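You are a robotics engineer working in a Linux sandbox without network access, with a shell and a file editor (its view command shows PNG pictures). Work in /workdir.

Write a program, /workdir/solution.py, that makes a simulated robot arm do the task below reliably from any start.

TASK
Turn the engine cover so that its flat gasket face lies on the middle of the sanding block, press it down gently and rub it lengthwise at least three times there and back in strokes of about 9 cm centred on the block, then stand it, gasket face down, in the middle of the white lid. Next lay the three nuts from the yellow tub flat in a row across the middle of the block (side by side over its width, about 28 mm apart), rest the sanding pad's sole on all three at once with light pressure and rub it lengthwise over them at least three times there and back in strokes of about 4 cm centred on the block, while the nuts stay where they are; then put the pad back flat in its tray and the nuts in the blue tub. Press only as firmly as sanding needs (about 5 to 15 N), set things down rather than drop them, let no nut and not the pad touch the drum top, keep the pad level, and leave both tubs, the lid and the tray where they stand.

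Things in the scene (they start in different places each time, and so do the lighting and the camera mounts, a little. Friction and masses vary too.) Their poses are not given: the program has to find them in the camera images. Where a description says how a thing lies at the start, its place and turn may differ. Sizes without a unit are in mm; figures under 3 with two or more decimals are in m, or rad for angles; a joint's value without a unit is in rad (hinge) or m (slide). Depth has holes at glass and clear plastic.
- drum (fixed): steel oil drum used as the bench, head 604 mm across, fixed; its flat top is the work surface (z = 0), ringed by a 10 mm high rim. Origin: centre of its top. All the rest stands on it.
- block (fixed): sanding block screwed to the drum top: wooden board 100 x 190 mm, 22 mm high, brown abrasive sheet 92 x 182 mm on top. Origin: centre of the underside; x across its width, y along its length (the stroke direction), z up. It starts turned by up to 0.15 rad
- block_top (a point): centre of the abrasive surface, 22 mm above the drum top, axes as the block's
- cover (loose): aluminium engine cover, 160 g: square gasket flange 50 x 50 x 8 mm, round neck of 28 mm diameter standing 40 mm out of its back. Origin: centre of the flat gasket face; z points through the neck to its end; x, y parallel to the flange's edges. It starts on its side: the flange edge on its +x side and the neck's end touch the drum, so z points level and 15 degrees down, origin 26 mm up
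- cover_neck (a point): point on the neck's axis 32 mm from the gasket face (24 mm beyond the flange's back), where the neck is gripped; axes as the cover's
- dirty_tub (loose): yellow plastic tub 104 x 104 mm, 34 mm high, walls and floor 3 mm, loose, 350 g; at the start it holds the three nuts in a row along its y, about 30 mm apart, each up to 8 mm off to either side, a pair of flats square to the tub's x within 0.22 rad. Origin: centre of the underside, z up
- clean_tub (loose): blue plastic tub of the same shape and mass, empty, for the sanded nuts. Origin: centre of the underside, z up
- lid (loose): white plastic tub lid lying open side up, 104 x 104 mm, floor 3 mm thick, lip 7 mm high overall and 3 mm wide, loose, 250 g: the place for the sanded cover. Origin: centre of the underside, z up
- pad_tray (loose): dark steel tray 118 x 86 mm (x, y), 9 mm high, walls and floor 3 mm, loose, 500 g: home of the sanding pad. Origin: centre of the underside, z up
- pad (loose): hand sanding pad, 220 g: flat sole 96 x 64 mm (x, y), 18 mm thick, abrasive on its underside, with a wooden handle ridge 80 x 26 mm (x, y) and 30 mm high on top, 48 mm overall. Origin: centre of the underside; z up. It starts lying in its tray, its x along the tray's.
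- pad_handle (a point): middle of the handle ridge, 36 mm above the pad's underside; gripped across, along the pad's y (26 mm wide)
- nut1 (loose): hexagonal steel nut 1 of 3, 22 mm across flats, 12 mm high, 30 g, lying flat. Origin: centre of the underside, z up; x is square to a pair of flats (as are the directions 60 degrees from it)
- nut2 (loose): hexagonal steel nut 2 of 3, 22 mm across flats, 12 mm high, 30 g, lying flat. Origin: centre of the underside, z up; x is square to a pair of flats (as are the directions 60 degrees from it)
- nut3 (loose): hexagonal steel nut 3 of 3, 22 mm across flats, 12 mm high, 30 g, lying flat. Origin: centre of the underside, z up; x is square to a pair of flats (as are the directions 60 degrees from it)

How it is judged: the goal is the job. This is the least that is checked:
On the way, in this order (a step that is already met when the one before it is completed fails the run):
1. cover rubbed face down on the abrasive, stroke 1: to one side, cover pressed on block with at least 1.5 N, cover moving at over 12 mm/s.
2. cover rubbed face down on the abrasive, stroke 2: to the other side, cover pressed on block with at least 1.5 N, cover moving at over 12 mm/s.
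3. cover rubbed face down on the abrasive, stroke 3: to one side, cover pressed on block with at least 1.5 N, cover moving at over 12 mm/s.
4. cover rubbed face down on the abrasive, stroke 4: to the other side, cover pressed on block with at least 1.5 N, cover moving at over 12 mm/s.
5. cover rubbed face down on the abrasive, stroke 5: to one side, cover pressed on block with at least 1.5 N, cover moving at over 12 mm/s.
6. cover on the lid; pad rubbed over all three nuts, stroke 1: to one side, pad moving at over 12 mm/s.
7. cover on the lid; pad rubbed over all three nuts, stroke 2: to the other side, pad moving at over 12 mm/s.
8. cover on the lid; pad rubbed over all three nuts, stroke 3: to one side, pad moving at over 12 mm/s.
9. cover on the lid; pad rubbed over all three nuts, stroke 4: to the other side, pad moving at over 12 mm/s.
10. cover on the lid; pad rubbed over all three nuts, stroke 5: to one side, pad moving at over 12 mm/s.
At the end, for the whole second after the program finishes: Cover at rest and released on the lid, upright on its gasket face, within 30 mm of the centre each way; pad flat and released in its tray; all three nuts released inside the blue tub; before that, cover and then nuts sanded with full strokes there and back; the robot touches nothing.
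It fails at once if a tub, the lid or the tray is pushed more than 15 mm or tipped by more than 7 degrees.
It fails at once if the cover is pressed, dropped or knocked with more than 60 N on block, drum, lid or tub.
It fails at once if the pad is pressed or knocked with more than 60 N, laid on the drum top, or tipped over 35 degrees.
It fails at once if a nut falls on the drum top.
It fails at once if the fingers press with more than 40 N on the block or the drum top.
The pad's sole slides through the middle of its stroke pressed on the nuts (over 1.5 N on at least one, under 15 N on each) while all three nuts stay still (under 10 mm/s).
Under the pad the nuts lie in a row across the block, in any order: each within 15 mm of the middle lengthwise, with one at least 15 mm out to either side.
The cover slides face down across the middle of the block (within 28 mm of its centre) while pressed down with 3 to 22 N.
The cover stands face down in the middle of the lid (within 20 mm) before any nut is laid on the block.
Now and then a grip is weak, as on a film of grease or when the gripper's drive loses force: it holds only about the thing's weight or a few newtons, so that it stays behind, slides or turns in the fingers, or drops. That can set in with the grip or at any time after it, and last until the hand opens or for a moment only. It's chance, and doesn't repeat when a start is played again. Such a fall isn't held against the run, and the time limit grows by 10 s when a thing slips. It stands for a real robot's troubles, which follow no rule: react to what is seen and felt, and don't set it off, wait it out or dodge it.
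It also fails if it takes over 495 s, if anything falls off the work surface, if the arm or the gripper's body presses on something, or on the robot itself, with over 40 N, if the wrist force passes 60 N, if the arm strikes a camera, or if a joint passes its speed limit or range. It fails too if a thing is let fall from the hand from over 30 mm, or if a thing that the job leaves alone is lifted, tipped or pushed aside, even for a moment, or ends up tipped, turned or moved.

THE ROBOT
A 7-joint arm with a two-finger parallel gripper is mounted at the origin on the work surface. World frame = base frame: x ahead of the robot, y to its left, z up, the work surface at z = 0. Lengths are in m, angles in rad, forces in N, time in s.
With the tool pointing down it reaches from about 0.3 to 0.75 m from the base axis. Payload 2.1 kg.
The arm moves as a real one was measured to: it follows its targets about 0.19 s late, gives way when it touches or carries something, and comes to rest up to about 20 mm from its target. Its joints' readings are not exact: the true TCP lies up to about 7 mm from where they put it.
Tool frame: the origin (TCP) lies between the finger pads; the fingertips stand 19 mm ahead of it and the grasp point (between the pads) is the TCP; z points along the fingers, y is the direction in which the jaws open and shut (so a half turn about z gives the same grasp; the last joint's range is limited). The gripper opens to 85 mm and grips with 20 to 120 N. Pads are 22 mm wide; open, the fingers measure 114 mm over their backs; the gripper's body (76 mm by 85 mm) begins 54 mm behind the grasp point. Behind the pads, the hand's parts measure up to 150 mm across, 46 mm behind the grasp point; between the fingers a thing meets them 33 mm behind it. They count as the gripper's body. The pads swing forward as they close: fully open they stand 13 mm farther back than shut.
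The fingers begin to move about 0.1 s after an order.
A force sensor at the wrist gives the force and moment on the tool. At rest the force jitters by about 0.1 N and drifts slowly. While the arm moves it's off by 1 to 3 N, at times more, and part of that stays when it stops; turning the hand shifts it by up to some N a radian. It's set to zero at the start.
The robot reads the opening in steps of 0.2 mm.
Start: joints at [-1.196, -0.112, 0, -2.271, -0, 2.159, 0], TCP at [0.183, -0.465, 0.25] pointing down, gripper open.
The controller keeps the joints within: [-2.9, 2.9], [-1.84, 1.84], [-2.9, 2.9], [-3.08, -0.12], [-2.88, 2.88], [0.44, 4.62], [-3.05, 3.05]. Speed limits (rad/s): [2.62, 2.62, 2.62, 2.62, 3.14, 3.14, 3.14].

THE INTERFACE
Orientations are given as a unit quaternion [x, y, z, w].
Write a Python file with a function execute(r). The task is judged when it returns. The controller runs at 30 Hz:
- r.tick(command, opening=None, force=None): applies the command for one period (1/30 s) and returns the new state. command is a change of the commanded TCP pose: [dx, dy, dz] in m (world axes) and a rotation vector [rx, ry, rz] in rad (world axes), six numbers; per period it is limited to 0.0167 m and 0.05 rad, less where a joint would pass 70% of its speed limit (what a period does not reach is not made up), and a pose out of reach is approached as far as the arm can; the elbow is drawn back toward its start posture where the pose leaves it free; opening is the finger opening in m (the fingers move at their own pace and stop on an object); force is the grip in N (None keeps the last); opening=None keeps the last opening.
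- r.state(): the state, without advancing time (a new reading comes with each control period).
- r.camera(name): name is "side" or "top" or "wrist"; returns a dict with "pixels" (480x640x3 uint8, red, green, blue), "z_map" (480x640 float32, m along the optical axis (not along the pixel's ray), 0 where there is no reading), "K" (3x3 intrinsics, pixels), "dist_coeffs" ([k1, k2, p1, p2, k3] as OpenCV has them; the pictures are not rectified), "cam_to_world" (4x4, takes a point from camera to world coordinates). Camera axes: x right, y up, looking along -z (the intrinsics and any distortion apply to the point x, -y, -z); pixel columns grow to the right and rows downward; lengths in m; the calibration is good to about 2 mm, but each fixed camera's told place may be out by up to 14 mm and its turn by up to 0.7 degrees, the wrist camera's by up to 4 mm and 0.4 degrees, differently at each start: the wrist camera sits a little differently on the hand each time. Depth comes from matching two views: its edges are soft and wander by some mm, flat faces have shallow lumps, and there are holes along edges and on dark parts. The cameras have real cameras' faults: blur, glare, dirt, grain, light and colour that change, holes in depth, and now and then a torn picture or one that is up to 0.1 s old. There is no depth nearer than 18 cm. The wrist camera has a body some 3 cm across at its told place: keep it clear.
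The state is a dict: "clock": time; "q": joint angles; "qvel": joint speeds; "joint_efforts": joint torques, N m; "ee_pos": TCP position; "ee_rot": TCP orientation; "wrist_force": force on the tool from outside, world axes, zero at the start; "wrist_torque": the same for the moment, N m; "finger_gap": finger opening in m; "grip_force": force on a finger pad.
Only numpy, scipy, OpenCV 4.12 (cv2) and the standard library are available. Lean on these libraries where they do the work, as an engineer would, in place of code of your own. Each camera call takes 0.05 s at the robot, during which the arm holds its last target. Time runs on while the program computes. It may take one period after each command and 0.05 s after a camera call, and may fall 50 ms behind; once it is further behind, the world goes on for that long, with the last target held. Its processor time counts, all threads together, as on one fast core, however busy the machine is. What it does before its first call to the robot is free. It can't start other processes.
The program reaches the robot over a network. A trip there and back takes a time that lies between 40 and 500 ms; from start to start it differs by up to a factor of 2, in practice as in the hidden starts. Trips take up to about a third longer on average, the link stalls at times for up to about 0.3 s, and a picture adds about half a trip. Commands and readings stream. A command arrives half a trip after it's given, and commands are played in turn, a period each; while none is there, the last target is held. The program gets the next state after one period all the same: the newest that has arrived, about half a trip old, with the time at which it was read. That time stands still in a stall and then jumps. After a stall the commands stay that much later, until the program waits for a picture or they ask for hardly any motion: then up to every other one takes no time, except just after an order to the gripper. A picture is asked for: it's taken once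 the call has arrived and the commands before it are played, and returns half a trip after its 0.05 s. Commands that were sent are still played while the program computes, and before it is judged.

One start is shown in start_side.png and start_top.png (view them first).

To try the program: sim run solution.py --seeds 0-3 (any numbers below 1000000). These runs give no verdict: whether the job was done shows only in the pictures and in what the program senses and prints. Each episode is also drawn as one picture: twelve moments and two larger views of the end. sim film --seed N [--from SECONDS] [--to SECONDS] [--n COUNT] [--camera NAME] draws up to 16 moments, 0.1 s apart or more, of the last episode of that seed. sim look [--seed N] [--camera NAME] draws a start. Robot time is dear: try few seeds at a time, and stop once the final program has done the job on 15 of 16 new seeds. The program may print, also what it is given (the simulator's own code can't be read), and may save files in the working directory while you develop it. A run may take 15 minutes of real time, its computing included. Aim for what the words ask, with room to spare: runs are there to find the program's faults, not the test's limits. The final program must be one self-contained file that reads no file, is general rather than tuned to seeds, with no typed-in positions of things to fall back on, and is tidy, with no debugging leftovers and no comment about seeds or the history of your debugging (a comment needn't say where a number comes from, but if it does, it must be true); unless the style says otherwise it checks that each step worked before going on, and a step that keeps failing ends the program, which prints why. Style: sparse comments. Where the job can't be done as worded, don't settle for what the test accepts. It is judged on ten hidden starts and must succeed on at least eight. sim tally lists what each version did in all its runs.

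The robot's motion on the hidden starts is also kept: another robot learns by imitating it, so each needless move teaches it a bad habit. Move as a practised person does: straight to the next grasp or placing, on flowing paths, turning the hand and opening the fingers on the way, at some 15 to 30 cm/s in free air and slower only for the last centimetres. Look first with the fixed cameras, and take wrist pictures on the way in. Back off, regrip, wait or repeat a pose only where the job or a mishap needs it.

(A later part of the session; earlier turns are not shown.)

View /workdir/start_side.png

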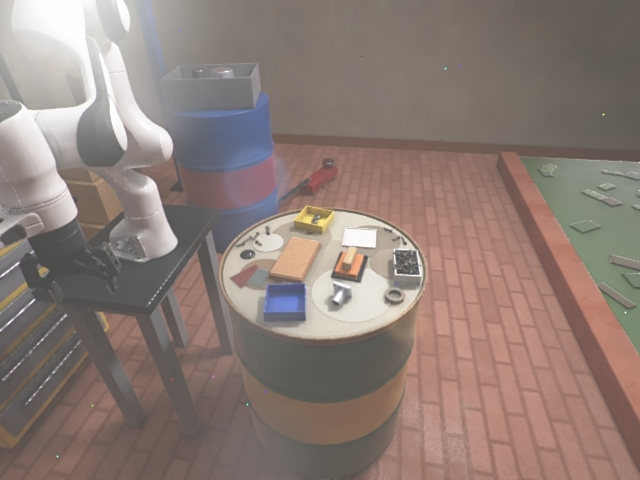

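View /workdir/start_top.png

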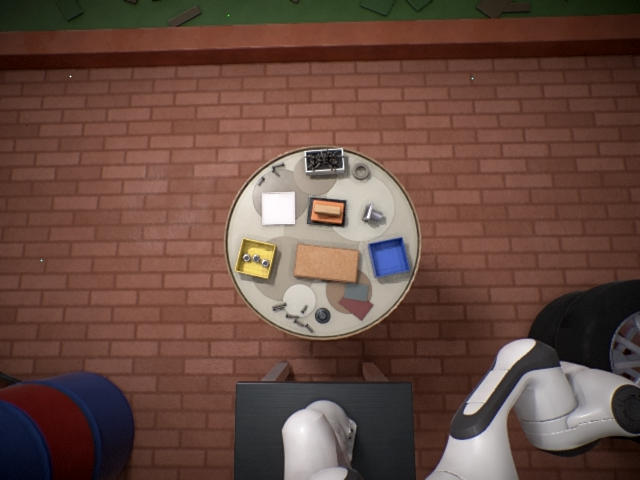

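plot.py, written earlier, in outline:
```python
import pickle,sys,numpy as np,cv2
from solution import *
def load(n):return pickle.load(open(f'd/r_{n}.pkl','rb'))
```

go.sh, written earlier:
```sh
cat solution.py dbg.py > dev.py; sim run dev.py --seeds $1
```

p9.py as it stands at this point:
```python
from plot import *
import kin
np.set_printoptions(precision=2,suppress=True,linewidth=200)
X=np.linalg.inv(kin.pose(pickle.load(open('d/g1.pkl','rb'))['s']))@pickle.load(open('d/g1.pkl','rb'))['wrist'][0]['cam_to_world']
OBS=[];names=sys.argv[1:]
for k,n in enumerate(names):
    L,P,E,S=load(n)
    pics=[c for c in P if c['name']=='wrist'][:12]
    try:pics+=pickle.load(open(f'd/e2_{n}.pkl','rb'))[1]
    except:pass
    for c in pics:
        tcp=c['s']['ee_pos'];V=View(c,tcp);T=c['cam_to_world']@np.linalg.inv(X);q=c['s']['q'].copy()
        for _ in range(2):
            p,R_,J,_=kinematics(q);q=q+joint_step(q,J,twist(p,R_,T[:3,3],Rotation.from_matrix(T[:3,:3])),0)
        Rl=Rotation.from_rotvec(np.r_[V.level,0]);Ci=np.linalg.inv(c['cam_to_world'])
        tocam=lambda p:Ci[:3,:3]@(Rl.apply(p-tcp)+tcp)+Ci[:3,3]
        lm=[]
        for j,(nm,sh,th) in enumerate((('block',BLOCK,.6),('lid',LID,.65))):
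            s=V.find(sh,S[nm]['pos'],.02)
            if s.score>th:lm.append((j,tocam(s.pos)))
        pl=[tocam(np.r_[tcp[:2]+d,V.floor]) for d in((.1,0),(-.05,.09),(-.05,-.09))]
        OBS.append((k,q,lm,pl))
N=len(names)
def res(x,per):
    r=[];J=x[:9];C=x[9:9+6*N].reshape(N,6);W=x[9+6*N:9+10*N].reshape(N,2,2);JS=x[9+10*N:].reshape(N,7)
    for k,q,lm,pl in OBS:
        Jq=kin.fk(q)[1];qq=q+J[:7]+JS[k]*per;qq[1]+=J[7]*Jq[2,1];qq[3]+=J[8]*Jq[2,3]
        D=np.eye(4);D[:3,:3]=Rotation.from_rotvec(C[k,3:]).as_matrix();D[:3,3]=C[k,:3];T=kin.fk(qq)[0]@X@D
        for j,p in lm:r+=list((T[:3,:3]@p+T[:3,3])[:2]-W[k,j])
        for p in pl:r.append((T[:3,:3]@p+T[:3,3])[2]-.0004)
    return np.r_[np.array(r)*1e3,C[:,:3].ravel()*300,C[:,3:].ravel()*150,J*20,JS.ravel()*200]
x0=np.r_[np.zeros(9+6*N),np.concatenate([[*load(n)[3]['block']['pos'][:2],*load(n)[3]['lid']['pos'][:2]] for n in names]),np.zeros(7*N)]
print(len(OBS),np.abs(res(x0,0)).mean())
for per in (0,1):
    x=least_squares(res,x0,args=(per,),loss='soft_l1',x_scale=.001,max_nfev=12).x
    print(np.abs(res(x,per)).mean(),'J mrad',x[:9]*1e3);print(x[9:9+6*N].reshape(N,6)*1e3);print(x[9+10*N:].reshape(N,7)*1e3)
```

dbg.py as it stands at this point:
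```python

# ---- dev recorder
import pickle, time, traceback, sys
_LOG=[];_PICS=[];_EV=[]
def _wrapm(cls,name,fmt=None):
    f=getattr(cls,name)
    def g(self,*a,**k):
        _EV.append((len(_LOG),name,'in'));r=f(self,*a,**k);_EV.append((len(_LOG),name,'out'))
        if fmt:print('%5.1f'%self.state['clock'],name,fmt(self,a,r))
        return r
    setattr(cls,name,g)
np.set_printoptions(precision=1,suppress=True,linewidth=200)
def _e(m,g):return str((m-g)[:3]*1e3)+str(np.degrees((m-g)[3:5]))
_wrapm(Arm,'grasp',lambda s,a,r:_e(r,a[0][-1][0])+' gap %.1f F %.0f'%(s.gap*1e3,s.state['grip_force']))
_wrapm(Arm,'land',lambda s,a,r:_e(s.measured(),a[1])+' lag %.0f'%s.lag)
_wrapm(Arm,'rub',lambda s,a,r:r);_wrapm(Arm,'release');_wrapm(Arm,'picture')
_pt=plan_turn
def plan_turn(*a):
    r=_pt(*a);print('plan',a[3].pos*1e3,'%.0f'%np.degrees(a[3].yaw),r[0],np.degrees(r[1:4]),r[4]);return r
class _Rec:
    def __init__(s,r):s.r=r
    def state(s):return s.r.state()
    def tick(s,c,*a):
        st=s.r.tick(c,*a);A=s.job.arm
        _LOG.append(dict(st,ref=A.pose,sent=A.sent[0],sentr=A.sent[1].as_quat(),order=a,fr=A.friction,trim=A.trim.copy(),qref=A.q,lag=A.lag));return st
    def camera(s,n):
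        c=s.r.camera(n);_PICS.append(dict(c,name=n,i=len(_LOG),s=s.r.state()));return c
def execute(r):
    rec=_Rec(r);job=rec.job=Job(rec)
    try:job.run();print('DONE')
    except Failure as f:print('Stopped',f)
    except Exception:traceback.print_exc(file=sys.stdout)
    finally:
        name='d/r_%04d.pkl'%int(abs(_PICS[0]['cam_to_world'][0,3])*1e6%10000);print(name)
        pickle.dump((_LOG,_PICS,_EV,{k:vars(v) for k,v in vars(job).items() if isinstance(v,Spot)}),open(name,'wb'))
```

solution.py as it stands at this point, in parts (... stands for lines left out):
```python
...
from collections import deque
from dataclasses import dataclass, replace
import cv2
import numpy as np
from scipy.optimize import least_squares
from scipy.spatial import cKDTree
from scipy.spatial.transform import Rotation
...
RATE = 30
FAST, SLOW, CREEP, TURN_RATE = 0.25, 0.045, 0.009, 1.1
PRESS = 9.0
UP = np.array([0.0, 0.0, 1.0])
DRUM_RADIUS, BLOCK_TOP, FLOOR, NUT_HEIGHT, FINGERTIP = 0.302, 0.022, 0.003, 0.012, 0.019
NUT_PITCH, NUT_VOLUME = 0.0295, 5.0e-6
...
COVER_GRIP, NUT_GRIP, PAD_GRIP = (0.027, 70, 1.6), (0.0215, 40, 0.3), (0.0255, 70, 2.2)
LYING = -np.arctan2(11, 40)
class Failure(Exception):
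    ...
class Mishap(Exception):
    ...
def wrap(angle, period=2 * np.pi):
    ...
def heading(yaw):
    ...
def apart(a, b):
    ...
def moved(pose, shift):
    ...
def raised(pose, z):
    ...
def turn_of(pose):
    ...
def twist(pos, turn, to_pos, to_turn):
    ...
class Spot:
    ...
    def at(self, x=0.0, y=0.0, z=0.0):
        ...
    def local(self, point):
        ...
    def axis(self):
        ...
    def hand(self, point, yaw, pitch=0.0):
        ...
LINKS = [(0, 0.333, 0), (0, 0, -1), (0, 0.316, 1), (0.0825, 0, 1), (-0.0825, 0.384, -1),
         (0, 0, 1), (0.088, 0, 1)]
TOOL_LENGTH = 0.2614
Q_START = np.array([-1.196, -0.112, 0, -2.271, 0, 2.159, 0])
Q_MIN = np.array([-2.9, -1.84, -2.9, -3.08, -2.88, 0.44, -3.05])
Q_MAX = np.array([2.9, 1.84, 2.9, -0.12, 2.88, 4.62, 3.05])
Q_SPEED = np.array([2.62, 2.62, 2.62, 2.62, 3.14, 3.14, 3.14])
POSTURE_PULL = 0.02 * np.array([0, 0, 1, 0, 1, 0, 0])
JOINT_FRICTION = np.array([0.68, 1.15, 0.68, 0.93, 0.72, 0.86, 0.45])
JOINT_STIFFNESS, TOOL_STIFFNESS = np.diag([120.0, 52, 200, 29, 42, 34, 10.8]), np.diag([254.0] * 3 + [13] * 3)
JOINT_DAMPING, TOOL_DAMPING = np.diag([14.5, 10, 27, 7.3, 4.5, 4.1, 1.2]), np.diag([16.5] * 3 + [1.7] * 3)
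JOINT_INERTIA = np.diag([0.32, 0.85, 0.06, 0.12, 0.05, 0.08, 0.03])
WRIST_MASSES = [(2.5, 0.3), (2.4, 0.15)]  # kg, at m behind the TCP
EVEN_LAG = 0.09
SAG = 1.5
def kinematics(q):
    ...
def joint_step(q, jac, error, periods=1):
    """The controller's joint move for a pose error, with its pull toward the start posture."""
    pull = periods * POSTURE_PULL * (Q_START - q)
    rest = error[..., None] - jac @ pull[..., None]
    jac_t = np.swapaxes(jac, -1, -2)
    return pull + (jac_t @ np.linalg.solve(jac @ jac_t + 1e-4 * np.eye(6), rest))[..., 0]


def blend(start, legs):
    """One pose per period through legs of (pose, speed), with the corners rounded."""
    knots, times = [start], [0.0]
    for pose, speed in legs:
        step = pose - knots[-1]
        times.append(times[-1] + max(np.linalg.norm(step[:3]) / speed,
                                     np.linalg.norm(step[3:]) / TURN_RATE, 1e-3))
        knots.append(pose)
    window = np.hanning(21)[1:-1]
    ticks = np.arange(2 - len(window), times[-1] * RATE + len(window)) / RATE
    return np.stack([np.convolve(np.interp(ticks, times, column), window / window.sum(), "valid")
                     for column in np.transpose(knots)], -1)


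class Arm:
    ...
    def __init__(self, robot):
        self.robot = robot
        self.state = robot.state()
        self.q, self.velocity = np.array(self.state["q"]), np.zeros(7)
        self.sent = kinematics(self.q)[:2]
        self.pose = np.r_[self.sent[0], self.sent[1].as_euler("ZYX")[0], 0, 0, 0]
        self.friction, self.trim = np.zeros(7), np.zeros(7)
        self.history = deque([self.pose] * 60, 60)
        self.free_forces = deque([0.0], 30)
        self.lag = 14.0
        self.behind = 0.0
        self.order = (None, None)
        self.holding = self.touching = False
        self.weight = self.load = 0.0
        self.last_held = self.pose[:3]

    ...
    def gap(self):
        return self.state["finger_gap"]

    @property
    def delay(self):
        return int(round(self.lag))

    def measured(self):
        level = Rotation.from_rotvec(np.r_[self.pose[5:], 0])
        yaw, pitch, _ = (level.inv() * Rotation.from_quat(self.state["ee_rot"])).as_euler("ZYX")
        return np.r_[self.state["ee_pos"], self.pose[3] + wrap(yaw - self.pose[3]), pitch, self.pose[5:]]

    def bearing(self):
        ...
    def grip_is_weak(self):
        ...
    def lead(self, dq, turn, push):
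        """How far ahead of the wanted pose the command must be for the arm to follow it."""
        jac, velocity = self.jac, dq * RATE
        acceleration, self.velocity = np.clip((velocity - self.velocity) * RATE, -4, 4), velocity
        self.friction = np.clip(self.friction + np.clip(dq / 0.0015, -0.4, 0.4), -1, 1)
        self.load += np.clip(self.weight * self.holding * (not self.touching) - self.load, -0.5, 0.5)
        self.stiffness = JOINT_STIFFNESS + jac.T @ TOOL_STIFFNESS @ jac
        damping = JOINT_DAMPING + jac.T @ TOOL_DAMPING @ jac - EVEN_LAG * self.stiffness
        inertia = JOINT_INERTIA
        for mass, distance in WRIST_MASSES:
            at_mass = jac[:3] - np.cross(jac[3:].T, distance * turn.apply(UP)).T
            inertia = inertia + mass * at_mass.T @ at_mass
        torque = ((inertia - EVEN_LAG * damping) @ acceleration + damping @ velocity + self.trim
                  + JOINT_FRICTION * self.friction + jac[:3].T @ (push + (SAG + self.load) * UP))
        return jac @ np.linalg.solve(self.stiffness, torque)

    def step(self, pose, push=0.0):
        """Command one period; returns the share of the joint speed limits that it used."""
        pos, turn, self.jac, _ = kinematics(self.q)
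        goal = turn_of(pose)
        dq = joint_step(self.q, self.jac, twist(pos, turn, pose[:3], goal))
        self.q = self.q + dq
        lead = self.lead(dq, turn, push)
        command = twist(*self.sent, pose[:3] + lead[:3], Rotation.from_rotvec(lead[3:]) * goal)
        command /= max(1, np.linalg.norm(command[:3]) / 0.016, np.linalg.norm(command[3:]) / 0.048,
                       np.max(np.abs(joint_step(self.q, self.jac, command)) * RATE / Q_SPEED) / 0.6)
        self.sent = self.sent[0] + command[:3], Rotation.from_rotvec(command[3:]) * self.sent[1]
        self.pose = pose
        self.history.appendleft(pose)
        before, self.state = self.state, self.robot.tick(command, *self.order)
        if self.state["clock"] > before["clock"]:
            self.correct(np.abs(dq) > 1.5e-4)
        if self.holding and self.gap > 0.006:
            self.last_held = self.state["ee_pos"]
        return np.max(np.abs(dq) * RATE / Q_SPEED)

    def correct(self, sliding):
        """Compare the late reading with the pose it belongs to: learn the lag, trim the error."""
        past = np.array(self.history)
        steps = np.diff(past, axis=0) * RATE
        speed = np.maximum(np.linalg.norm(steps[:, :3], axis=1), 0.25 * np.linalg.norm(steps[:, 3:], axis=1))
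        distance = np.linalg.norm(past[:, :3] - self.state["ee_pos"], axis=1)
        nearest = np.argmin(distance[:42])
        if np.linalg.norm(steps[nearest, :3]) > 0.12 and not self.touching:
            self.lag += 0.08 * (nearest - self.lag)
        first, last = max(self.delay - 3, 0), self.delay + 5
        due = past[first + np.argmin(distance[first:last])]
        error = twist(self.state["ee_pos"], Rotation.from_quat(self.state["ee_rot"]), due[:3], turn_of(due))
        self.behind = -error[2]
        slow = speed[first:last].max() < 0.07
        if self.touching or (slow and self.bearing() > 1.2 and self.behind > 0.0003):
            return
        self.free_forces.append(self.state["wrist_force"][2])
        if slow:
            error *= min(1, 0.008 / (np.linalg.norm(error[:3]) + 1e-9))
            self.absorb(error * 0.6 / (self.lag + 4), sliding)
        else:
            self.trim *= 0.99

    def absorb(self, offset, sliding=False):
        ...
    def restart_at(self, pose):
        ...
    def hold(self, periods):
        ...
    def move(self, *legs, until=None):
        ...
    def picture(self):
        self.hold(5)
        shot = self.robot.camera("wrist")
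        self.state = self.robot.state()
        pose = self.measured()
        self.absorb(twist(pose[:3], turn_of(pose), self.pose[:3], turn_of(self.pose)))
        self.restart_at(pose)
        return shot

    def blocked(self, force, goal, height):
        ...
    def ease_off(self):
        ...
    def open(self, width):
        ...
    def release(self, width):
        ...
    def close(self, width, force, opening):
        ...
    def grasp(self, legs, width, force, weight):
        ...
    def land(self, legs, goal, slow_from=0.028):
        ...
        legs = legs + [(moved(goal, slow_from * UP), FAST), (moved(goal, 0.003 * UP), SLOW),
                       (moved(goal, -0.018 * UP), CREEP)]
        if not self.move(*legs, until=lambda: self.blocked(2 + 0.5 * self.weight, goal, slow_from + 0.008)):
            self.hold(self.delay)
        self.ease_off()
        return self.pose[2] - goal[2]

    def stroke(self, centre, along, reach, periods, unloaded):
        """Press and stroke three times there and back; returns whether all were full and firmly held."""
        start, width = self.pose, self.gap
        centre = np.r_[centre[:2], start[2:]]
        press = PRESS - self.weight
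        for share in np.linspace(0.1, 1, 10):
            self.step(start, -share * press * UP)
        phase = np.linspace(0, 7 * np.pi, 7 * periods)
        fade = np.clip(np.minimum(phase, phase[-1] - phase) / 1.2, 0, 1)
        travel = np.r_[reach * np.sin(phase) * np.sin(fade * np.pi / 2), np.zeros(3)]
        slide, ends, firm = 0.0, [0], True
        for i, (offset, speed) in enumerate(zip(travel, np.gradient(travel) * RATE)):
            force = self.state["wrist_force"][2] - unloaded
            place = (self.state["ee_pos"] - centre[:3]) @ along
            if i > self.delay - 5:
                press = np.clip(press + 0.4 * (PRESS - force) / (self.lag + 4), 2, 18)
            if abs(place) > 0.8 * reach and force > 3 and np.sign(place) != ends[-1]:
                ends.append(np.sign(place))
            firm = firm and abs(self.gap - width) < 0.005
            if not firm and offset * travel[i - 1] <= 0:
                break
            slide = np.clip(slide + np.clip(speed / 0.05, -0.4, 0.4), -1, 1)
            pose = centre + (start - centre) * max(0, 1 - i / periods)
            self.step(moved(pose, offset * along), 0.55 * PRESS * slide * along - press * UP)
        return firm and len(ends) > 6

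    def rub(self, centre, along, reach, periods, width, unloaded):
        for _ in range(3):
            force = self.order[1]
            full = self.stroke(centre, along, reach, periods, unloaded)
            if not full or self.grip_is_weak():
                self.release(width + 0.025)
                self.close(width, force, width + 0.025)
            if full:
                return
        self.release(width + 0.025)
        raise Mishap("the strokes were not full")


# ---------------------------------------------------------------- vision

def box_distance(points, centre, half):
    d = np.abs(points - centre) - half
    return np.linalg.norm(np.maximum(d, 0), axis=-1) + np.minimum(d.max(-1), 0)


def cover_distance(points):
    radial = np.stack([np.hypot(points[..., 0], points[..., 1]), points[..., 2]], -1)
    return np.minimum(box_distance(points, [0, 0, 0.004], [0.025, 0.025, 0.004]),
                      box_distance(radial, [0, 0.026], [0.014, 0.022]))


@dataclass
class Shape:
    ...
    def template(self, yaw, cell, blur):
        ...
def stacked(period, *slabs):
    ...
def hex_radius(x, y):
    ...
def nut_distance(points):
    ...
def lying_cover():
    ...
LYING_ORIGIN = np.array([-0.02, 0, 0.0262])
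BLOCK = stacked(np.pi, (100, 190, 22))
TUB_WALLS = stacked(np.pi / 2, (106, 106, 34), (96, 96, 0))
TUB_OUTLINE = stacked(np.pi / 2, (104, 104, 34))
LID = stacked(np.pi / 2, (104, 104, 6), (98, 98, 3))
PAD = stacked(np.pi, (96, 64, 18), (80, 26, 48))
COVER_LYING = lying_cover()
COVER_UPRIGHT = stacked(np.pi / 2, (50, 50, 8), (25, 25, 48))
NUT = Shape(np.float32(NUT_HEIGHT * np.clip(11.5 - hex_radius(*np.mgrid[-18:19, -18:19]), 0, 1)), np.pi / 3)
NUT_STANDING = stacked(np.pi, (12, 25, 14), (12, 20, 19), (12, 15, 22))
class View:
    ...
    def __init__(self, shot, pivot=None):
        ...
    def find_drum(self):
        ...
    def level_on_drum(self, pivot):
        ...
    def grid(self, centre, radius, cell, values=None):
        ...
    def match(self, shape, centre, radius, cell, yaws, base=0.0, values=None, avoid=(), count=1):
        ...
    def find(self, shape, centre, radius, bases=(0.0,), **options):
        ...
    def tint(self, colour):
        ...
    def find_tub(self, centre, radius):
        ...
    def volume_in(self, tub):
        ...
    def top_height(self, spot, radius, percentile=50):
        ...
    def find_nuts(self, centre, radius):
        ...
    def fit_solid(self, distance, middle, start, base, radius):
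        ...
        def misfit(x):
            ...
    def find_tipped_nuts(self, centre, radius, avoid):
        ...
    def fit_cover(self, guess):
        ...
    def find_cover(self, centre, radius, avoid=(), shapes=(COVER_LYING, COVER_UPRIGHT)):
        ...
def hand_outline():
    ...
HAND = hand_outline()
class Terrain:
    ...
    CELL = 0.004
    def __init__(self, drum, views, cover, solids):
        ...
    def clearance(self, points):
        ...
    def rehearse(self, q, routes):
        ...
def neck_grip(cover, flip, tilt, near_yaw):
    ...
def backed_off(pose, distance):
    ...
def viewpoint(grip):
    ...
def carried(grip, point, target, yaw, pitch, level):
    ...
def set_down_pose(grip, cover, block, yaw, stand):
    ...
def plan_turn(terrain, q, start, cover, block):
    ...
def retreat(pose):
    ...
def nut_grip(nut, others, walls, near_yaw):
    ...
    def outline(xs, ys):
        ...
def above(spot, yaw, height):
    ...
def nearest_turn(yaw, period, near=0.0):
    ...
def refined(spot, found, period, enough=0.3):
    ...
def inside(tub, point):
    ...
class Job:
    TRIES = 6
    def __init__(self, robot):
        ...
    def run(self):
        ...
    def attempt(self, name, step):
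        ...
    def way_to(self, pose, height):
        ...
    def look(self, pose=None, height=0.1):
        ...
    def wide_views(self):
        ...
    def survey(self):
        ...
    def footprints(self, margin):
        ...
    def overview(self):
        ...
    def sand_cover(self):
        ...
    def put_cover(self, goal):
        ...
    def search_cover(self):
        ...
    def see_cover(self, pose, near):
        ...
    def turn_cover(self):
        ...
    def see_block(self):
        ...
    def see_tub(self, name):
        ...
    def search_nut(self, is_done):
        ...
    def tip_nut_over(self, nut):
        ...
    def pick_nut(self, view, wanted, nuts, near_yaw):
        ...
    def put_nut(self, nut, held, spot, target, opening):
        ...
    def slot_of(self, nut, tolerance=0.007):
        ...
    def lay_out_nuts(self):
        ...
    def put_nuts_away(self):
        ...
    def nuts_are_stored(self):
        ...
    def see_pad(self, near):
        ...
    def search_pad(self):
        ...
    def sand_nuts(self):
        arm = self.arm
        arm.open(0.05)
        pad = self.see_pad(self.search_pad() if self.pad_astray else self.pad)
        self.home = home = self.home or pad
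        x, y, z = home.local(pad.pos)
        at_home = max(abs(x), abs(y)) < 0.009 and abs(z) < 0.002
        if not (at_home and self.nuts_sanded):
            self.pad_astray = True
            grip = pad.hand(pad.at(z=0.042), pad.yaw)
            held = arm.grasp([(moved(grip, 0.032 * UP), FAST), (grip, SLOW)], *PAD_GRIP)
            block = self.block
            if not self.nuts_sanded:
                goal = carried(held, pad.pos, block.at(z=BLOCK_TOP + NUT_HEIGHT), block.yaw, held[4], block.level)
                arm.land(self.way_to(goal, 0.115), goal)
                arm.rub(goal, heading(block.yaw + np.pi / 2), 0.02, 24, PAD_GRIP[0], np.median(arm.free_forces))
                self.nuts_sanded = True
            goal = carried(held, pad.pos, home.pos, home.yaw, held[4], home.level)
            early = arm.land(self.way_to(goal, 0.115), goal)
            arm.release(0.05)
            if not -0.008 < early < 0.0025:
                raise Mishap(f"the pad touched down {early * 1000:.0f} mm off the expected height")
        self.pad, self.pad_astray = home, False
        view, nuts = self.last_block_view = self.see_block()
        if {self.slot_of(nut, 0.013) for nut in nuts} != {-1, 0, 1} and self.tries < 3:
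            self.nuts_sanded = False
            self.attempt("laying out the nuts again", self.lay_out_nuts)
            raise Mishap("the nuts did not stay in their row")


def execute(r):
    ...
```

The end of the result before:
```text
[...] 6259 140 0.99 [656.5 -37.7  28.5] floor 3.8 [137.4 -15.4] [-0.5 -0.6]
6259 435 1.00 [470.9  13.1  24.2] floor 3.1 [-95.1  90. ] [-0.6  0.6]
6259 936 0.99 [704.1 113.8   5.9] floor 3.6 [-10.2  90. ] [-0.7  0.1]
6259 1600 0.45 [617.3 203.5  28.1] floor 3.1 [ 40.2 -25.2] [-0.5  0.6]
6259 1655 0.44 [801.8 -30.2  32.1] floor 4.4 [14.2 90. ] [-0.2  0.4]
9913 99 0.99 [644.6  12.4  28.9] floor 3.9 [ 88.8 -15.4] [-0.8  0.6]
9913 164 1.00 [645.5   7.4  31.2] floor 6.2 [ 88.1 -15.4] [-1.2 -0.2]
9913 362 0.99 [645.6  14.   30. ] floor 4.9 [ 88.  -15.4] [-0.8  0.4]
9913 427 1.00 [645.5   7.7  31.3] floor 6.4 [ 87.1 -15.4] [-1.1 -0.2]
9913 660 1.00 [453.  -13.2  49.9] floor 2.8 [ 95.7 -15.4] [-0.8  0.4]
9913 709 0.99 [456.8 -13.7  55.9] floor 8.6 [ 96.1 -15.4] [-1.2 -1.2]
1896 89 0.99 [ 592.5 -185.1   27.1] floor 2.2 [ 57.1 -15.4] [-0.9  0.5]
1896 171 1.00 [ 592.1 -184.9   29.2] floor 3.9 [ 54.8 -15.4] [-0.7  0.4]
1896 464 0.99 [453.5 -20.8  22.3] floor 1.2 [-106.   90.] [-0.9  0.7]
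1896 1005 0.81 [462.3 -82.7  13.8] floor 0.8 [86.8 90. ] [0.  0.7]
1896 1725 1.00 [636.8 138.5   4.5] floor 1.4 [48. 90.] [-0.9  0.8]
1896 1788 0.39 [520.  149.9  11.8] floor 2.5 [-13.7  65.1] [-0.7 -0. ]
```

```bash
cd /workdir; python3 - <<'E'
s=open('p9.py').read()
s=s[:s.index('for per in (0,1)')]+'''
qc=pickle.load(open('d/ex1.pkl','rb'))[0][1135][2]['q']
for flex in (0,1):
    def f(x):
        x=x.copy();x[7:9]*=flex;J=x[:9];Jq=kin.fk(qc)[1];qq=qc+J[:7];qq[1]+=J[7]*Jq[2,1];qq[3]+=J[8]*Jq[2,3]
        return np.r_[res(x,0),(kin.fk(qq)[0][2,3]-.041)*2e3,J[0]*1e3]
    x=least_squares(f,x0,loss='soft_l1',x_scale=.001,max_nfev=12).x
    print(np.abs(f(x)).mean(),f(x)[-2],'J mrad',x[:9]*1e3);print(x[9:9+6*N].reshape(N,6)*1e3)
'''
open('p9b.py','w').write(s)
E
OMP_NUM_THREADS=1 python3 p9b.py 8065 5114 6259 9913 1896
```

```text
70 2.4498479682660106
0.39480453048274333 -1.569664344002117 J mrad [ -0.26   4.87   1.91  -3.34  12.08  15.12 -11.46   0.     0.  ]
[[-0.72 -0.34 -1.75  1.87 -2.36 -1.62]
 [-1.28 -1.71 -1.06  2.94 -1.86  0.99]
 [-1.59 -0.86 -0.59 -0.28  1.78  2.92]
 [-2.05 -1.25 -1.5  -4.64 -1.27  2.99]
 [-1.26 -0.45  1.51 -0.56 -5.04 -0.68]]
0.33264932171507317 0.5887664701800938 J mrad [  0.     2.53   4.78   4.09  13.15  14.54 -15.85  -3.19 -16.36]
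[[ 0.56 -0.58 -2.46  1.72 -1.01 -4.12]
 [-0.48 -1.37 -1.53  3.37 -0.47 -2.07]
 [-0.24 -0.48 -1.02  0.23  2.48  3.58]
 [-1.88 -1.45 -2.   -3.62 -1.17  2.79]
 [-1.05 -0.58  0.9  -0.28 -4.5  -1.85]]
```

```bash
cd /workdir; cat > ed.py <<'E'
s=open('solution.py').read()
def rep(a,b):
    global s
    assert s.count(a)==1,(a,s.count(a));s=s.replace(a,b)
def between(a,b,new):
    global s
    i=s.index(a);j=s.index(b,i);s=s[:i]+new+s[j:]
def save():open('solution.py','w').write(s)
E
python3 - <<'E'
import ed
from ed import rep,between
rep("SAG = 1.5\n","""SAG = 1.5
# Error of the joint readings, fitted to wrist pictures: an offset, and a part that grows with the lever arm.
JOINT_OFFSET = np.array([0, 2.5, 4.8, 4.1, 13.2, 14.5, -15.8]) / 1000
JOINT_FLEX = np.array([0, -3.2, 0, -16.4, 0, 0, 0]) / 1000
""")
rep("def blend(",'''def reading_error(jac):
    return JOINT_OFFSET + JOINT_FLEX * jac[2]


def rigid(pos, turn):
    return np.r_[np.c_[turn.as_matrix(), pos], [[0, 0, 0, 1]]]


def blend(''')
rep('''        self.state = robot.state()
        self.q, self.velocity = np.array(self.state["q"]), np.zeros(7)
        self.sent = kinematics(self.q)[:2]
        self.pose = np.r_[self.sent[0], self.sent[1].as_euler("ZYX")[0], 0, 0, 0]
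''','''        self.sent = self.read(robot.state())
        self.q, self.velocity = self.state["q"], np.zeros(7)
        self.pose = np.r_[self.pos, self.turn.as_euler("ZYX")[0], 0, 0, 0]
''')
rep('''    def measured(self):''','''    def read(self, state):
        """Take in a state, correcting its joints; returns the pose as the controller has it."""
        pos, turn, jac, _ = kinematics(np.array(state["q"]))
        self.state = dict(state, q=state["q"] + reading_error(jac))
        self.pos, self.turn = kinematics(self.state["q"])[:2]
        return pos, turn

    def measured(self):''')
rep("return jac @ np.linalg.solve(self.stiffness, torque)","return jac @ (np.linalg.solve(self.stiffness, torque) - reading_error(jac))")
rep('''        before, self.state = self.state, self.robot.tick(command, *self.order)
        if self.state["clock"] > before["clock"]:
            self.correct(''','''        state = self.robot.tick(command, *self.order)
        if state["clock"] > self.state["clock"]:
            self.read(state)
            self.correct(''')
rep('''        self.state = self.robot.state()
        pose''','''        told = rigid(*self.read(self.robot.state()))
        pose''')
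rep("        return shot\n","        return dict(shot, cam_to_world=rigid(self.pos, self.turn) @ np.linalg.inv(told) @ shot[\"cam_to_world\"])\n")
ed.s=ed.s.replace('Rotation.from_quat(self.state["ee_rot"])','self.turn').replace('self.state["ee_pos"]','self.pos')
between("    def stroke(","# ---------------------------------------------------------------- vision",'''    def stroke(self, centre, along, reach, periods, unloaded):
        """Press and stroke three times there and back; returns whether all were full and firmly held."""
        start, width = self.pose, self.gap
        centre = np.r_[centre[:2], start[2:]]
        press = PRESS - self.weight
        for share in np.linspace(0.1, 1, 10):
            self.step(start, -share * press * UP)
        phase = np.linspace(0, 7 * np.pi, 7 * periods)
        fade = np.clip(np.minimum(phase, phase[-1] - phase) / 1.2, 0, 1)
        wave = np.r_[np.sin(phase) * np.sin(fade * np.pi / 2), np.zeros(self.delay + 5)]
        swing = {side: reach + 0.003 for side in (-1, 1)}
        side, farthest, slide, full, firm = 1, 0.0, 0.0, 0, True
        for i, (share, speed) in enumerate(zip(wave, np.gradient(wave) * RATE * reach)):
            force = self.state["wrist_force"][2] - unloaded
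            place = side * (self.pos - centre[:3]) @ along
            if i > self.delay - 5:
                press = np.clip(press + 0.4 * (PRESS - force) / (self.lag + 4), 2, 18)
            if force > 3:
                farthest = max(farthest, place)
            if farthest > 0.3 * reach and place < farthest - 0.003:
                full += farthest > 0.8 * reach
                if share * side < 0 or i > len(phase) - periods:
                    swing[side] += 0.8 * np.clip(reach + 0.0005 - farthest, -0.008, 0.008)
                side, farthest = -side, 0.0
            firm = firm and abs(self.gap - width) < 0.005
            if (not firm and share * wave[i - 1] <= 0) or (i > len(phase) and full >= 6):
                break
            slide = np.clip(slide + np.clip(speed / 0.05, -0.4, 0.4), -1, 1)
            pose = centre + (start - centre) * max(0, 1 - i / periods)
            self.step(moved(pose, share * swing[1 if share > 0 else -1] * along),
                      0.55 * PRESS * slide * along - press * UP)
        return firm and full >= 6

    def rub(self, centre, along, reach, periods, width, unloaded):
        force = self.order[1]
        for retries in (1, 0):
            full = self.stroke(centre, along, reach, periods, unloaded)
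            if full and not self.grip_is_weak():
                return
            self.release(width + 0.025)
            if full or retries:
                self.close(width, force, width + 0.025)
            if full:
                return
        raise Mishap("the strokes were not full")


''')
rep('''                if share * side < 0 or i > len(phase) - periods:
                    swing[side] += 0.8 * np.clip(reach + 0.0005 - farthest, -0.008, 0.008)
''','''                swing[side] += 0.7 * np.clip(reach + 0.0005 - farthest, -0.008, 0.008)
''')
rep("0.02, 24, PAD_GRIP","0.02, 26, PAD_GRIP")
ed.save()
E
sed -i "s/dict(st,ref=A.pose/dict(st,ee_pos=A.pos,ee_rot=A.turn.as_quat(),ref=A.pose/" dbg.py
python3 - <<'E'
s=open('/workdir/dbg.py').read()
s=s.replace("_wrapm(Arm,'rub',lambda s,a,r:r);","""def _st(s,a,r):
    i=[e[0] for e in _EV if e[1]=='stroke'][-2];W=_LOG[i+10+s.delay:];y=np.array([(l['ee_pos']-a[0][:3])@a[1] for l in W])*1e3;F=np.array([l['wrist_force'][2]-a[4] for l in W])
    from scipy.signal import find_peaks
    return '%s ends %s F %s'%(r,y[find_peaks(abs(y),prominence=5)[0]],np.percentile(F,[2,50,98]))
_wrapm(Arm,'stroke',_st);""")
s=s.replace("c=s.r.camera(n);_PICS.append(dict(c,name=n,i=len(_LOG),s=s.r.state()));return c","c=s.r.camera(n);_PICS.append(dict(c,name=n,i=len(_LOG),s=s.r.state()));return c\n_pic=Arm.picture\ndef _p2(s):\n    c=_pic(s);_PICS[-1].update(told=_PICS[-1]['cam_to_world'],cam_to_world=c['cam_to_world'],tcp=s.pos);return c\nArm.picture=_p2")
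s=s.replace("        name='d/r_","""        wk=[(round(l['clock'],1),round(l['grip_force'])) for k,l in enumerate(_LOG[:-4]) if k>0 and _LOG[k-1]['grip_force']>25>l['grip_force'] and .2<_LOG[k+4]['grip_force']<25];print('weak',wk)
        name='d/r_""")
open('/workdir/dbg.py','w').write(s)
E
sh go.sh 9,11,16,21
```

```text
seed 9: ran (139.44 s, 3.75 s of it while the program computed)
  peaks (forces smoothed over 0.04 s; joint_speed as a share of its limit): {'wrist_N': 13.36, 'joint_speed': 0.49}
  printed:
    plan [645.8  18.1  26.3] 86 0 [15.  86.4 94.8] False
     12.3 grasp [ 0.1 -0.3 -0.2][ 0.1 -0.2] gap 25.5 F 70
    14 s, sanding the cover: it slipped out of the fingers
    plan [648.8  29.3  26.5] 89 0 [15.  88.7 94.8] False
     23.6 grasp [-0.1 -0.4 -0.5][ 0.1 -0.1] gap 25.5 F 70
     27.1 land [-1.5  0.4 -0.1][-0.  0.] lag 25
    plan [455.2 -11.   48.6] 96 0 [54.  96.3 80. ] True
     35.2 grasp [ 0.3  0.3 -0.1][ 0.6 -0.2] gap 25.5 F 70
     39.7 land [ 0.9 -0.1 -0.1][ 0.1 -0.5] lag 23
     47.0 grasp [-0.7 -0.5  0.2][-0.   0.3] gap 26.4 F 69
     55.3 stroke True ends [ 39.9 -43.8  46.2 -44.5  45.4 -44.9] F [ 6.6  9.  10.7]
     58.6 land [ 0.1 -2.1  4. ][0.1 0.2] lag 23
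     65.3 grasp [-0.6 -0.3  0.7][ 0.1 -0.2] gap 20.4 F 40
     69.1 land [-0.  -1.4 -0.8][ 0.  -0.2] lag 25
     73.8 grasp [-0.2 -0.  -0.7][ 0.  -0.3] gap 20.4 F 40
     77.8 land [ 0.3 -1.5 -1.1][-0.  -0.2] lag 24
     82.2 grasp [-0.5  0.9 -0.7][-0.1  0.1] gap 20.4 F 41
     85.9 land [-0.  -2.3 -0.8][ 0.1 -0.2] lag 25
     94.2 grasp [-0.  -0.1  0.6][ 0.  -0.2] gap 24.7 F 71
     98.1 land [-1.  -0.9 -0.9][ 0.1 -0. ] lag 24
    104.5 stroke True ends [ 17.2 -19.8  22.4 -19.9  20.9 -20.2] F [ 7.4  8.9 11.9]
    108.2 land [-0.2  0.3  0.3][-0.  -0.2] lag 25
    114.6 grasp [ 0.6 -0.6  1. ][ 0.2 -0.1] gap 20.4 F 41
    120.3 land [-0.  -1.1 -0.5][0.2 0.3] lag 25
    124.0 grasp [-0.1  1.2  0.7][-0.   0.1] gap 20.4 F 41
    127.7 land [-0.9 -2.  -0.3][0.2 0.2] lag 24
    131.5 grasp [0.  1.5 0.6][-0.1  0.1] gap 21.2 F 39
    135.1 land [-0.6 -1.8 -0.3][0.1 0.1] lag 25
    DONE
    weak []
    d/r_9913.pkl
seed 11: ran (125.21 s, 2.57 s of it while the program computed)
  peaks (forces smoothed over 0.04 s; joint_speed as a share of its limit): {'wrist_N': 12.34, 'joint_speed': 0.51}
  printed:
    plan [683.5 141.4  25.5] 71 0 [ 0.  70.6 82. ] False
     11.4 grasp [-0.  -0.4  1.1][ 0.1 -0.1] gap 25.7 F 70
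     15.4 land [-2.8 -0.8 -1.3][0.1 0.1] lag 25
    plan [470.9 -29.9  46.7] 85 0 [54.  84.9 60. ] True
     23.4 grasp [ 1.5 -0.2 -0.3][0.3 0. ] gap 25.8 F 69
     27.8 land [0.5 0.2 1.9][-0.1 -0.6] lag 22
     35.1 grasp [-0.7 -0.1  0.1][0.  0.3] gap 26.4 F 69
     43.4 stroke True ends [ 43.9 -44.8  44.1 -45.4  45.3 -45.6] F [ 7.7  9.  10.6]
     47.2 land [ 0.2  0.3 -0.9][0.1 0. ] lag 24
     53.2 grasp [-0.   1.   0.3][0.1 0. ] gap 20.6 F 40
     56.7 land [ 0.1 -1.5 -1.3][ 0.1 -0.1] lag 28
     60.9 grasp [-0.2  2.   0.1][-0.   0.2] gap 20.6 F 40
     64.6 land [-0.  -1.7 -1.3][ 0.2 -0. ] lag 29
     68.7 grasp [-0.4  1.7 -0.4][-0.1  0.2] gap 20.6 F 40
     72.2 land [ 0.  -2.4 -1.1][ 0.  -0.1] lag 28
     80.4 grasp [-0.5 -1.6  0.7][-0.1 -0.1] gap 24.8 F 70
     84.1 land [-0.9  0.8 -1. ][ 0.2 -0. ] lag 26
     90.5 stroke True ends [ 18.1 -19.3  21.9 -20.3  21.  -20.4] F [ 7.9  9.1 10.7]
     94.4 land [ 0.5  0.1 -0. ][ 0. -0.] lag 25
    100.4 grasp [-0.  -1.8  0.3][ 0.  -0.2] gap 20.6 F 40
    106.0 land [-0.8 -0.9 -0.3][0.2 0.4] lag 23
    109.7 grasp [0.3 1.8 0.4][-0.1 -0. ] gap 20.6 F 41
    113.4 land [-1.2 -3.  -0.5][0.1 0.2] lag 27
    117.2 grasp [0.5 1.8 0.3][-0.1  0. ] gap 20.6 F 41
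    120.9 land [-0.7 -2.3 -0.6][0.2 0.2] lag 27
    DONE
    weak []
    d/r_7081.pkl
seed 16: ran (115.67 s, 2.76 s of it while the program computed)
  peaks (forces smoothed over 0.04 s; joint_speed as a share of its limit): {'wrist_N': 11.82, 'joint_speed': 0.49}
  printed:
    plan [ 550.8 -225.3   28.7] -140 1 [36. 40. 60.] True
     10.3 grasp [-0.8 -1.   0.4][ 0.1 -0.4] gap 25.3 F 71
    12 s, sanding the cover: it slipped out of the fingers
    plan [ 553.2 -229.9   28.2] -138 1 [36.  42.5 60. ] True
     19.2 grasp [-0.6 -0.6  0.5][ 0.1 -0.3] gap 25.3 F 71
     23.6 land [2.7 2.1 0.2][ 0.6 -0.3] lag 19
     29.8 grasp [-1.3  1.4 -0.1][ 0.1 -0. ] gap 26.4 F 69
     38.1 stroke True ends [ 45.4 -43.5  45.  -44.7  44.9 -45.3] F [ 7.3  9.  10.5]
     41.6 land [-0.   1.5 -0.3][0. 0.] lag 19
     47.2 grasp [-0.1  0.1  0.8][-0.   0.1] gap 20.2 F 40
     50.5 land [-1.2 -0.3 -0.8][-0.2  0.1] lag 21
     54.2 grasp [ 0.5 -0.1 -0.4][ 0.1 -0. ] gap 20.4 F 40
     57.2 land [-0.9 -0.1 -0.7][-0.2  0.1] lag 18
     60.8 grasp [ 0.7 -0.5 -0.2][ 0.1 -0.1] gap 20.6 F 39
     63.7 land [-0.9  1.  -0.6][-0.  0.] lag 18
     71.2 grasp [-1.3 -0.  -0.2][0.1 0.1] gap 24.7 F 70
     74.9 land [-1.7 -1.2 -0.2][-0.  0.] lag 19
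     81.3 stroke True ends [ 19.1 -21.   21.7 -20.3  20.8 -20.5] F [ 7.2  8.7 10.9]
     85.5 land [ 0.5 -0.  -1.4][ 0.1 -0.1] lag 19
     91.6 grasp [-1.3 -0.5  0.4][ 0.1 -0.1] gap 20.2 F 40
     96.9 land [ 0.7  0.4 -0.4][0.  0.2] lag 18
    100.9 grasp [ 0.2 -0.4  0.7][0.1 0.1] gap 20.4 F 39
    104.5 land [ 0.   0.8 -0.5][-0.   0.1] lag 21
    108.3 grasp [-0.4 -0.8  0.2][0.1 0.1] gap 20.2 F 40
    111.7 land [-0.   1.4  2.7][0.1 0. ] lag 21
    DONE
    weak [(10.5, 21), (109.4, 10)]
    d/r_9525.pkl
seed 21: ran (106.97 s, 2.42 s of it while the program computed)
  peaks (forces smoothed over 0.04 s; joint_speed as a share of its limit): {'wrist_N': 14.63, 'joint_speed': 0.49}
  printed:
    plan [ 699.  -151.2   23.8] 109 0 [ 48.  109.3 100. ] True
     10.9 grasp [ 0.2  0.2 -0.8][ 0.2 -0.1] gap 25.7 F 70
     14.4 land [-0.9 -2.1  8. ][-0.3 -0.2] lag 17
     21.4 grasp [-0.5 -0.7  0.2][-0.   0.2] gap 26.4 F 69
     29.7 stroke True ends [ 44.2 -44.2  45.1 -44.9  45.4 -45.1] F [ 7.7  8.8 10.1]
     33.1 land [0.1 1.1 0.9][0. 0.] lag 15
     39.2 grasp [ 0.2 -0.6  0.2][ 0. -0.] gap 20.6 F 40
     42.9 land [ 0.4 -0.9 -0.6][ 0.1 -0.1] lag 17
     47.2 grasp [ 0.1  0.2 -0.2][-0.1 -0.2] gap 20.6 F 40
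     50.7 land [ 0.2 -1.3 -0.5][ 0.2 -0.1] lag 16
     55.0 grasp [ 0.3 -0.1 -0.2][ 0. -0.] gap 20.4 F 40
     58.5 land [ 0.2 -0.8 -0.2][ 0.2 -0.1] lag 17
     65.1 grasp [-0.3  0.1  0.4][-0.  0.] gap 24.8 F 70
     68.0 land [-1.3 -0.4  0.2][-0.1  0.1] lag 16
     74.4 stroke True ends [ 20.  -20.3  21.4 -20.6  20.8 -20.5] F [ 7.5  8.8 10.8]
     77.6 land [ 0.8 -0.3  0.2][0.1 0.1] lag 17
     82.6 grasp [ 0.5 -0.9  0.7][ 0. -0.] gap 20.4 F 41
     88.0 land [-0.6 -1.2 -0.5][0.1 0.3] lag 16
     91.8 grasp [0.6 1.7 0.4][-0.1  0. ] gap 20.4 F 41
     95.6 land [-0.6 -1.4 -0.5][0.1 0.1] lag 21
     99.4 grasp [0.7 1.4 0.1][ 0.1 -0. ] gap 20.4 F 41
    103.1 land [-0.8 -1.9 -0.3][0.1 0.2] lag 20
    DONE
    weak []
    d/r_6079.pkl
seed 9 drawn, picture: /workdir/pics/film_17_9.png
seed 11 drawn, picture: /workdir/pics/film_17_11.png
seed 16 drawn, picture: /workdir/pics/film_17_16.png
seed 21 drawn, picture: /workdir/pics/film_17_21.png
4 run
```

```bash
cd /workdir; cat > p11.py <<'E'
from plot import *
np.set_printoptions(precision=1,suppress=True,linewidth=200)
n,a,b=sys.argv[1],float(sys.argv[2]),float(sys.argv[3])
L=load(n)[0]
for l in L[::int(sys.argv[4])]:
    if a<l['clock']<b:print('%.2f'%l['clock'],l['ee_pos']*1e3,'gap %.1f F %.0f'%(l['finger_gap']*1e3,l['grip_force']),l['wrist_force'],l['order'])
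E
python3 p11.py 9913 11.9 14 2; echo; python3 p11.py 5114 10.7 12.5 3; sim film --seed 9 --from 11.7 --to 14.0 --n 12 --camera wrist; sim film --seed 21 --from 10.3 --to 15.8 --n 12 --camera wrist;python3 -c "
import cv2,numpy as np
cv2.imwrite('m.png',np.vstack([cv2.imread('pics/part_4_9.png'),cv2.imread('pics/part_5_21.png')]))"
```

View /workdir/m.png

```text
11.93 [645.8  48.5  29. ] gap 55.9 F 0 [-3.3  1.2 -0.5] (0.0, 70)
12.00 [645.8  48.4  28.7] gap 55.9 F 0 [-3.   1.2 -0.3] (0.0, 70)
12.07 [645.8  48.3  28.5] gap 47.8 F 0 [-3.2  1.2 -0.8] (0.0, 70)
12.12 [645.8  48.3  28.5] gap 40.3 F 0 [-3.1  1.6 -0.9] (0.0, 70)
12.19 [645.8  48.3  28.5] gap 29.1 F 1 [-1.6  1.1  0.1] (0.0, 70)
12.25 [647.   48.8  29. ] gap 25.5 F 70 [-2.8  1.3  1.5] (0.0, 70)
12.26 [647.1  48.8  29.1] gap 25.5 F 70 [-2.6  1.2  2. ] (0.0, 70)
12.32 [647.1  48.8  29.2] gap 25.5 F 70 [-2.4  1.4  0.8] (0.0, 70)
12.39 [647.1  48.8  29.2] gap 25.5 F 70 [-2.3  1.6  0.1] (0.0, 70)
12.54 [647.1  48.8  29.3] gap 25.5 F 70 [-2.5  1.4 -0.2] (0.0, 70)
12.62 [647.1  48.8  29.3] gap 25.5 F 70 [-2.5  1.6 -0.3] (0.0, 70)
12.69 [647.1  48.8  29.3] gap 25.5 F 70 [-2.4  1.3 -0.2] (0.0, 70)
12.76 [647.1  48.8  29.3] gap 25.5 F 69 [-2.6  1.6  1.4] (0.0, 70)
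12.82 [647.2  48.8  29.3] gap 25.5 F 69 [-2.6  1.3 -0. ] (0.0, 70)
12.88 [647.2  48.8  29.3] gap 26.4 F 45 [-2.2  1.3 -0.4] (0.0, 70)
12.97 [647.1  48.9  29.2] gap 26.5 F 38 [-2.5  1.3 -0.1] (0.0, 70)
13.03 [647.1  48.8  29.2] gap 26.5 F 38 [-2.5  1.5 -0.3] (0.0, 70)
13.10 [647.1  48.8  29.2] gap 26.5 F 38 [-2.6  1.5 -0.3] (0.0, 70)
13.13 [647.1  48.8  29.2] gap 26.5 F 38 [-2.6  1.4 -0.1] (0.0, 70)
13.20 [647.1  48.8  29.2] gap 26.5 F 38 [-2.9  1.3 -0.5] (0.0, 70)
13.27 [647.1  48.8  29.3] gap 26.5 F 38 [-3.1  1.1 -2.3] (0.0, 70)
13.33 [647.4  48.9  29.9] gap 26.5 F 37 [-3.6  0.5 -3.1] (0.0, 70)
13.40 [648.5  49.1  32.5] gap 26.5 F 36 [-3.7  1.  -3.4] (0.0, 70)
13.47 [650.4  49.5  38.1] gap 26.5 F 32 [-3.3  1.8 -3.6] (0.0, 70)
13.48 [651.4  49.6  43. ] gap 26.5 F 29 [-3.6  2.5 -3.1] (0.0, 70)
13.55 [652.1  49.5  49. ] gap 19.4 F 0 [-3.   2.2 -0.6] (0.0, 70)
13.62 [652.7  50.1  60.7] gap 8.7 F 0 [-1.7  2.  -0.5] (0.0, 70)
13.76 [647.3  49.9  85.3] gap 0.0 F 0 [-1.7  2.1 -0.2] (0.0, 70)
13.82 [641.2  49.3  94.4] gap 0.0 F 0 [-1.6  1.6 -0.3] (0.0, 70)
13.88 [634.2  48.5  99.8] gap 0.0 F 0 [-2.3  2.   0.7] (0.0, 70)
13.94 [622.7  46.8 105.9] gap 0.0 F 0 [-2.4  1.2  0.2] (0.0, 70)

10.74 [ 654.6 -152.4   28.9] gap 39.1 F 0 [-2.5 -1.8 -0.4] (0.0, 70)
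10.78 [ 654.7 -152.3   28.9] gap 34.0 F 0 [-2.7 -2.  -0.5] (0.0, 70)
10.91 [ 654.9 -152.    29.6] gap 25.5 F 70 [-2.5 -1.9 -1.7] (0.0, 70)
11.06 [ 654.7 -151.8   29.5] gap 25.5 F 71 [-2.3 -2.2 -1.1] (0.0, 70)
11.17 [ 654.6 -151.5   29.4] gap 27.4 F 16 [-2.6 -2.4 -1. ] (0.0, 70)
11.27 [ 654.6 -151.4   29.5] gap 27.4 F 14 [-2.5 -2.5 -1.1] (0.0, 70)
11.34 [ 654.6 -151.3   29.6] gap 27.4 F 14 [-2.2 -2.4 -1. ] (0.0, 70)
11.37 [ 654.6 -151.3   29.7] gap 27.4 F 14 [-2.5 -2.3 -1.4] (0.0, 70)
11.37 [ 654.6 -151.3   29.7] gap 27.4 F 14 [-2.5 -2.3 -1.4] (0.0, 70)
11.66 [ 655.4 -151.2   31.6] gap 27.4 F 14 [-2.9 -1.5 -2.2] (0.0, 70)
11.77 [ 658.1 -152.1   37.9] gap 27.4 F 12 [-3.  -2.8 -2.7] (0.0, 70)
11.84 [ 659.9 -153.    44. ] gap 25.5 F 4 [-2.6 -3.   0.9] (0.0, 70)
11.93 [ 660.6 -154.5   52.6] gap 13.1 F 0 [-1.8 -2.4  0.4] (0.0, 70)
12.05 [ 661.4 -155.2   65.3] gap 0.0 F 0 [-2.9 -1.4 -1.1] (0.0, 70)
12.14 [ 661.  -153.6   76.2] gap 0.0 F 0 [-3.  -1.5 -1. ] (0.0, 70)
12.22 [ 660.1 -151.4   89.1] gap 0.0 F 0 [-1.8 -2.4 -0.7] (0.056, None)
12.29 [ 659.3 -148.1  101.3] gap 0.0 F 0 [-1.9 -3.  -0.7] (0.056, None)
12.46 [ 658.2 -135.2  118.5] gap 0.0 F 0 [-3.  -2.2 -0.2] (0.056, None)
picture: /workdir/pics/part_4_9.png
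picture: /workdir/pics/part_5_21.png
```

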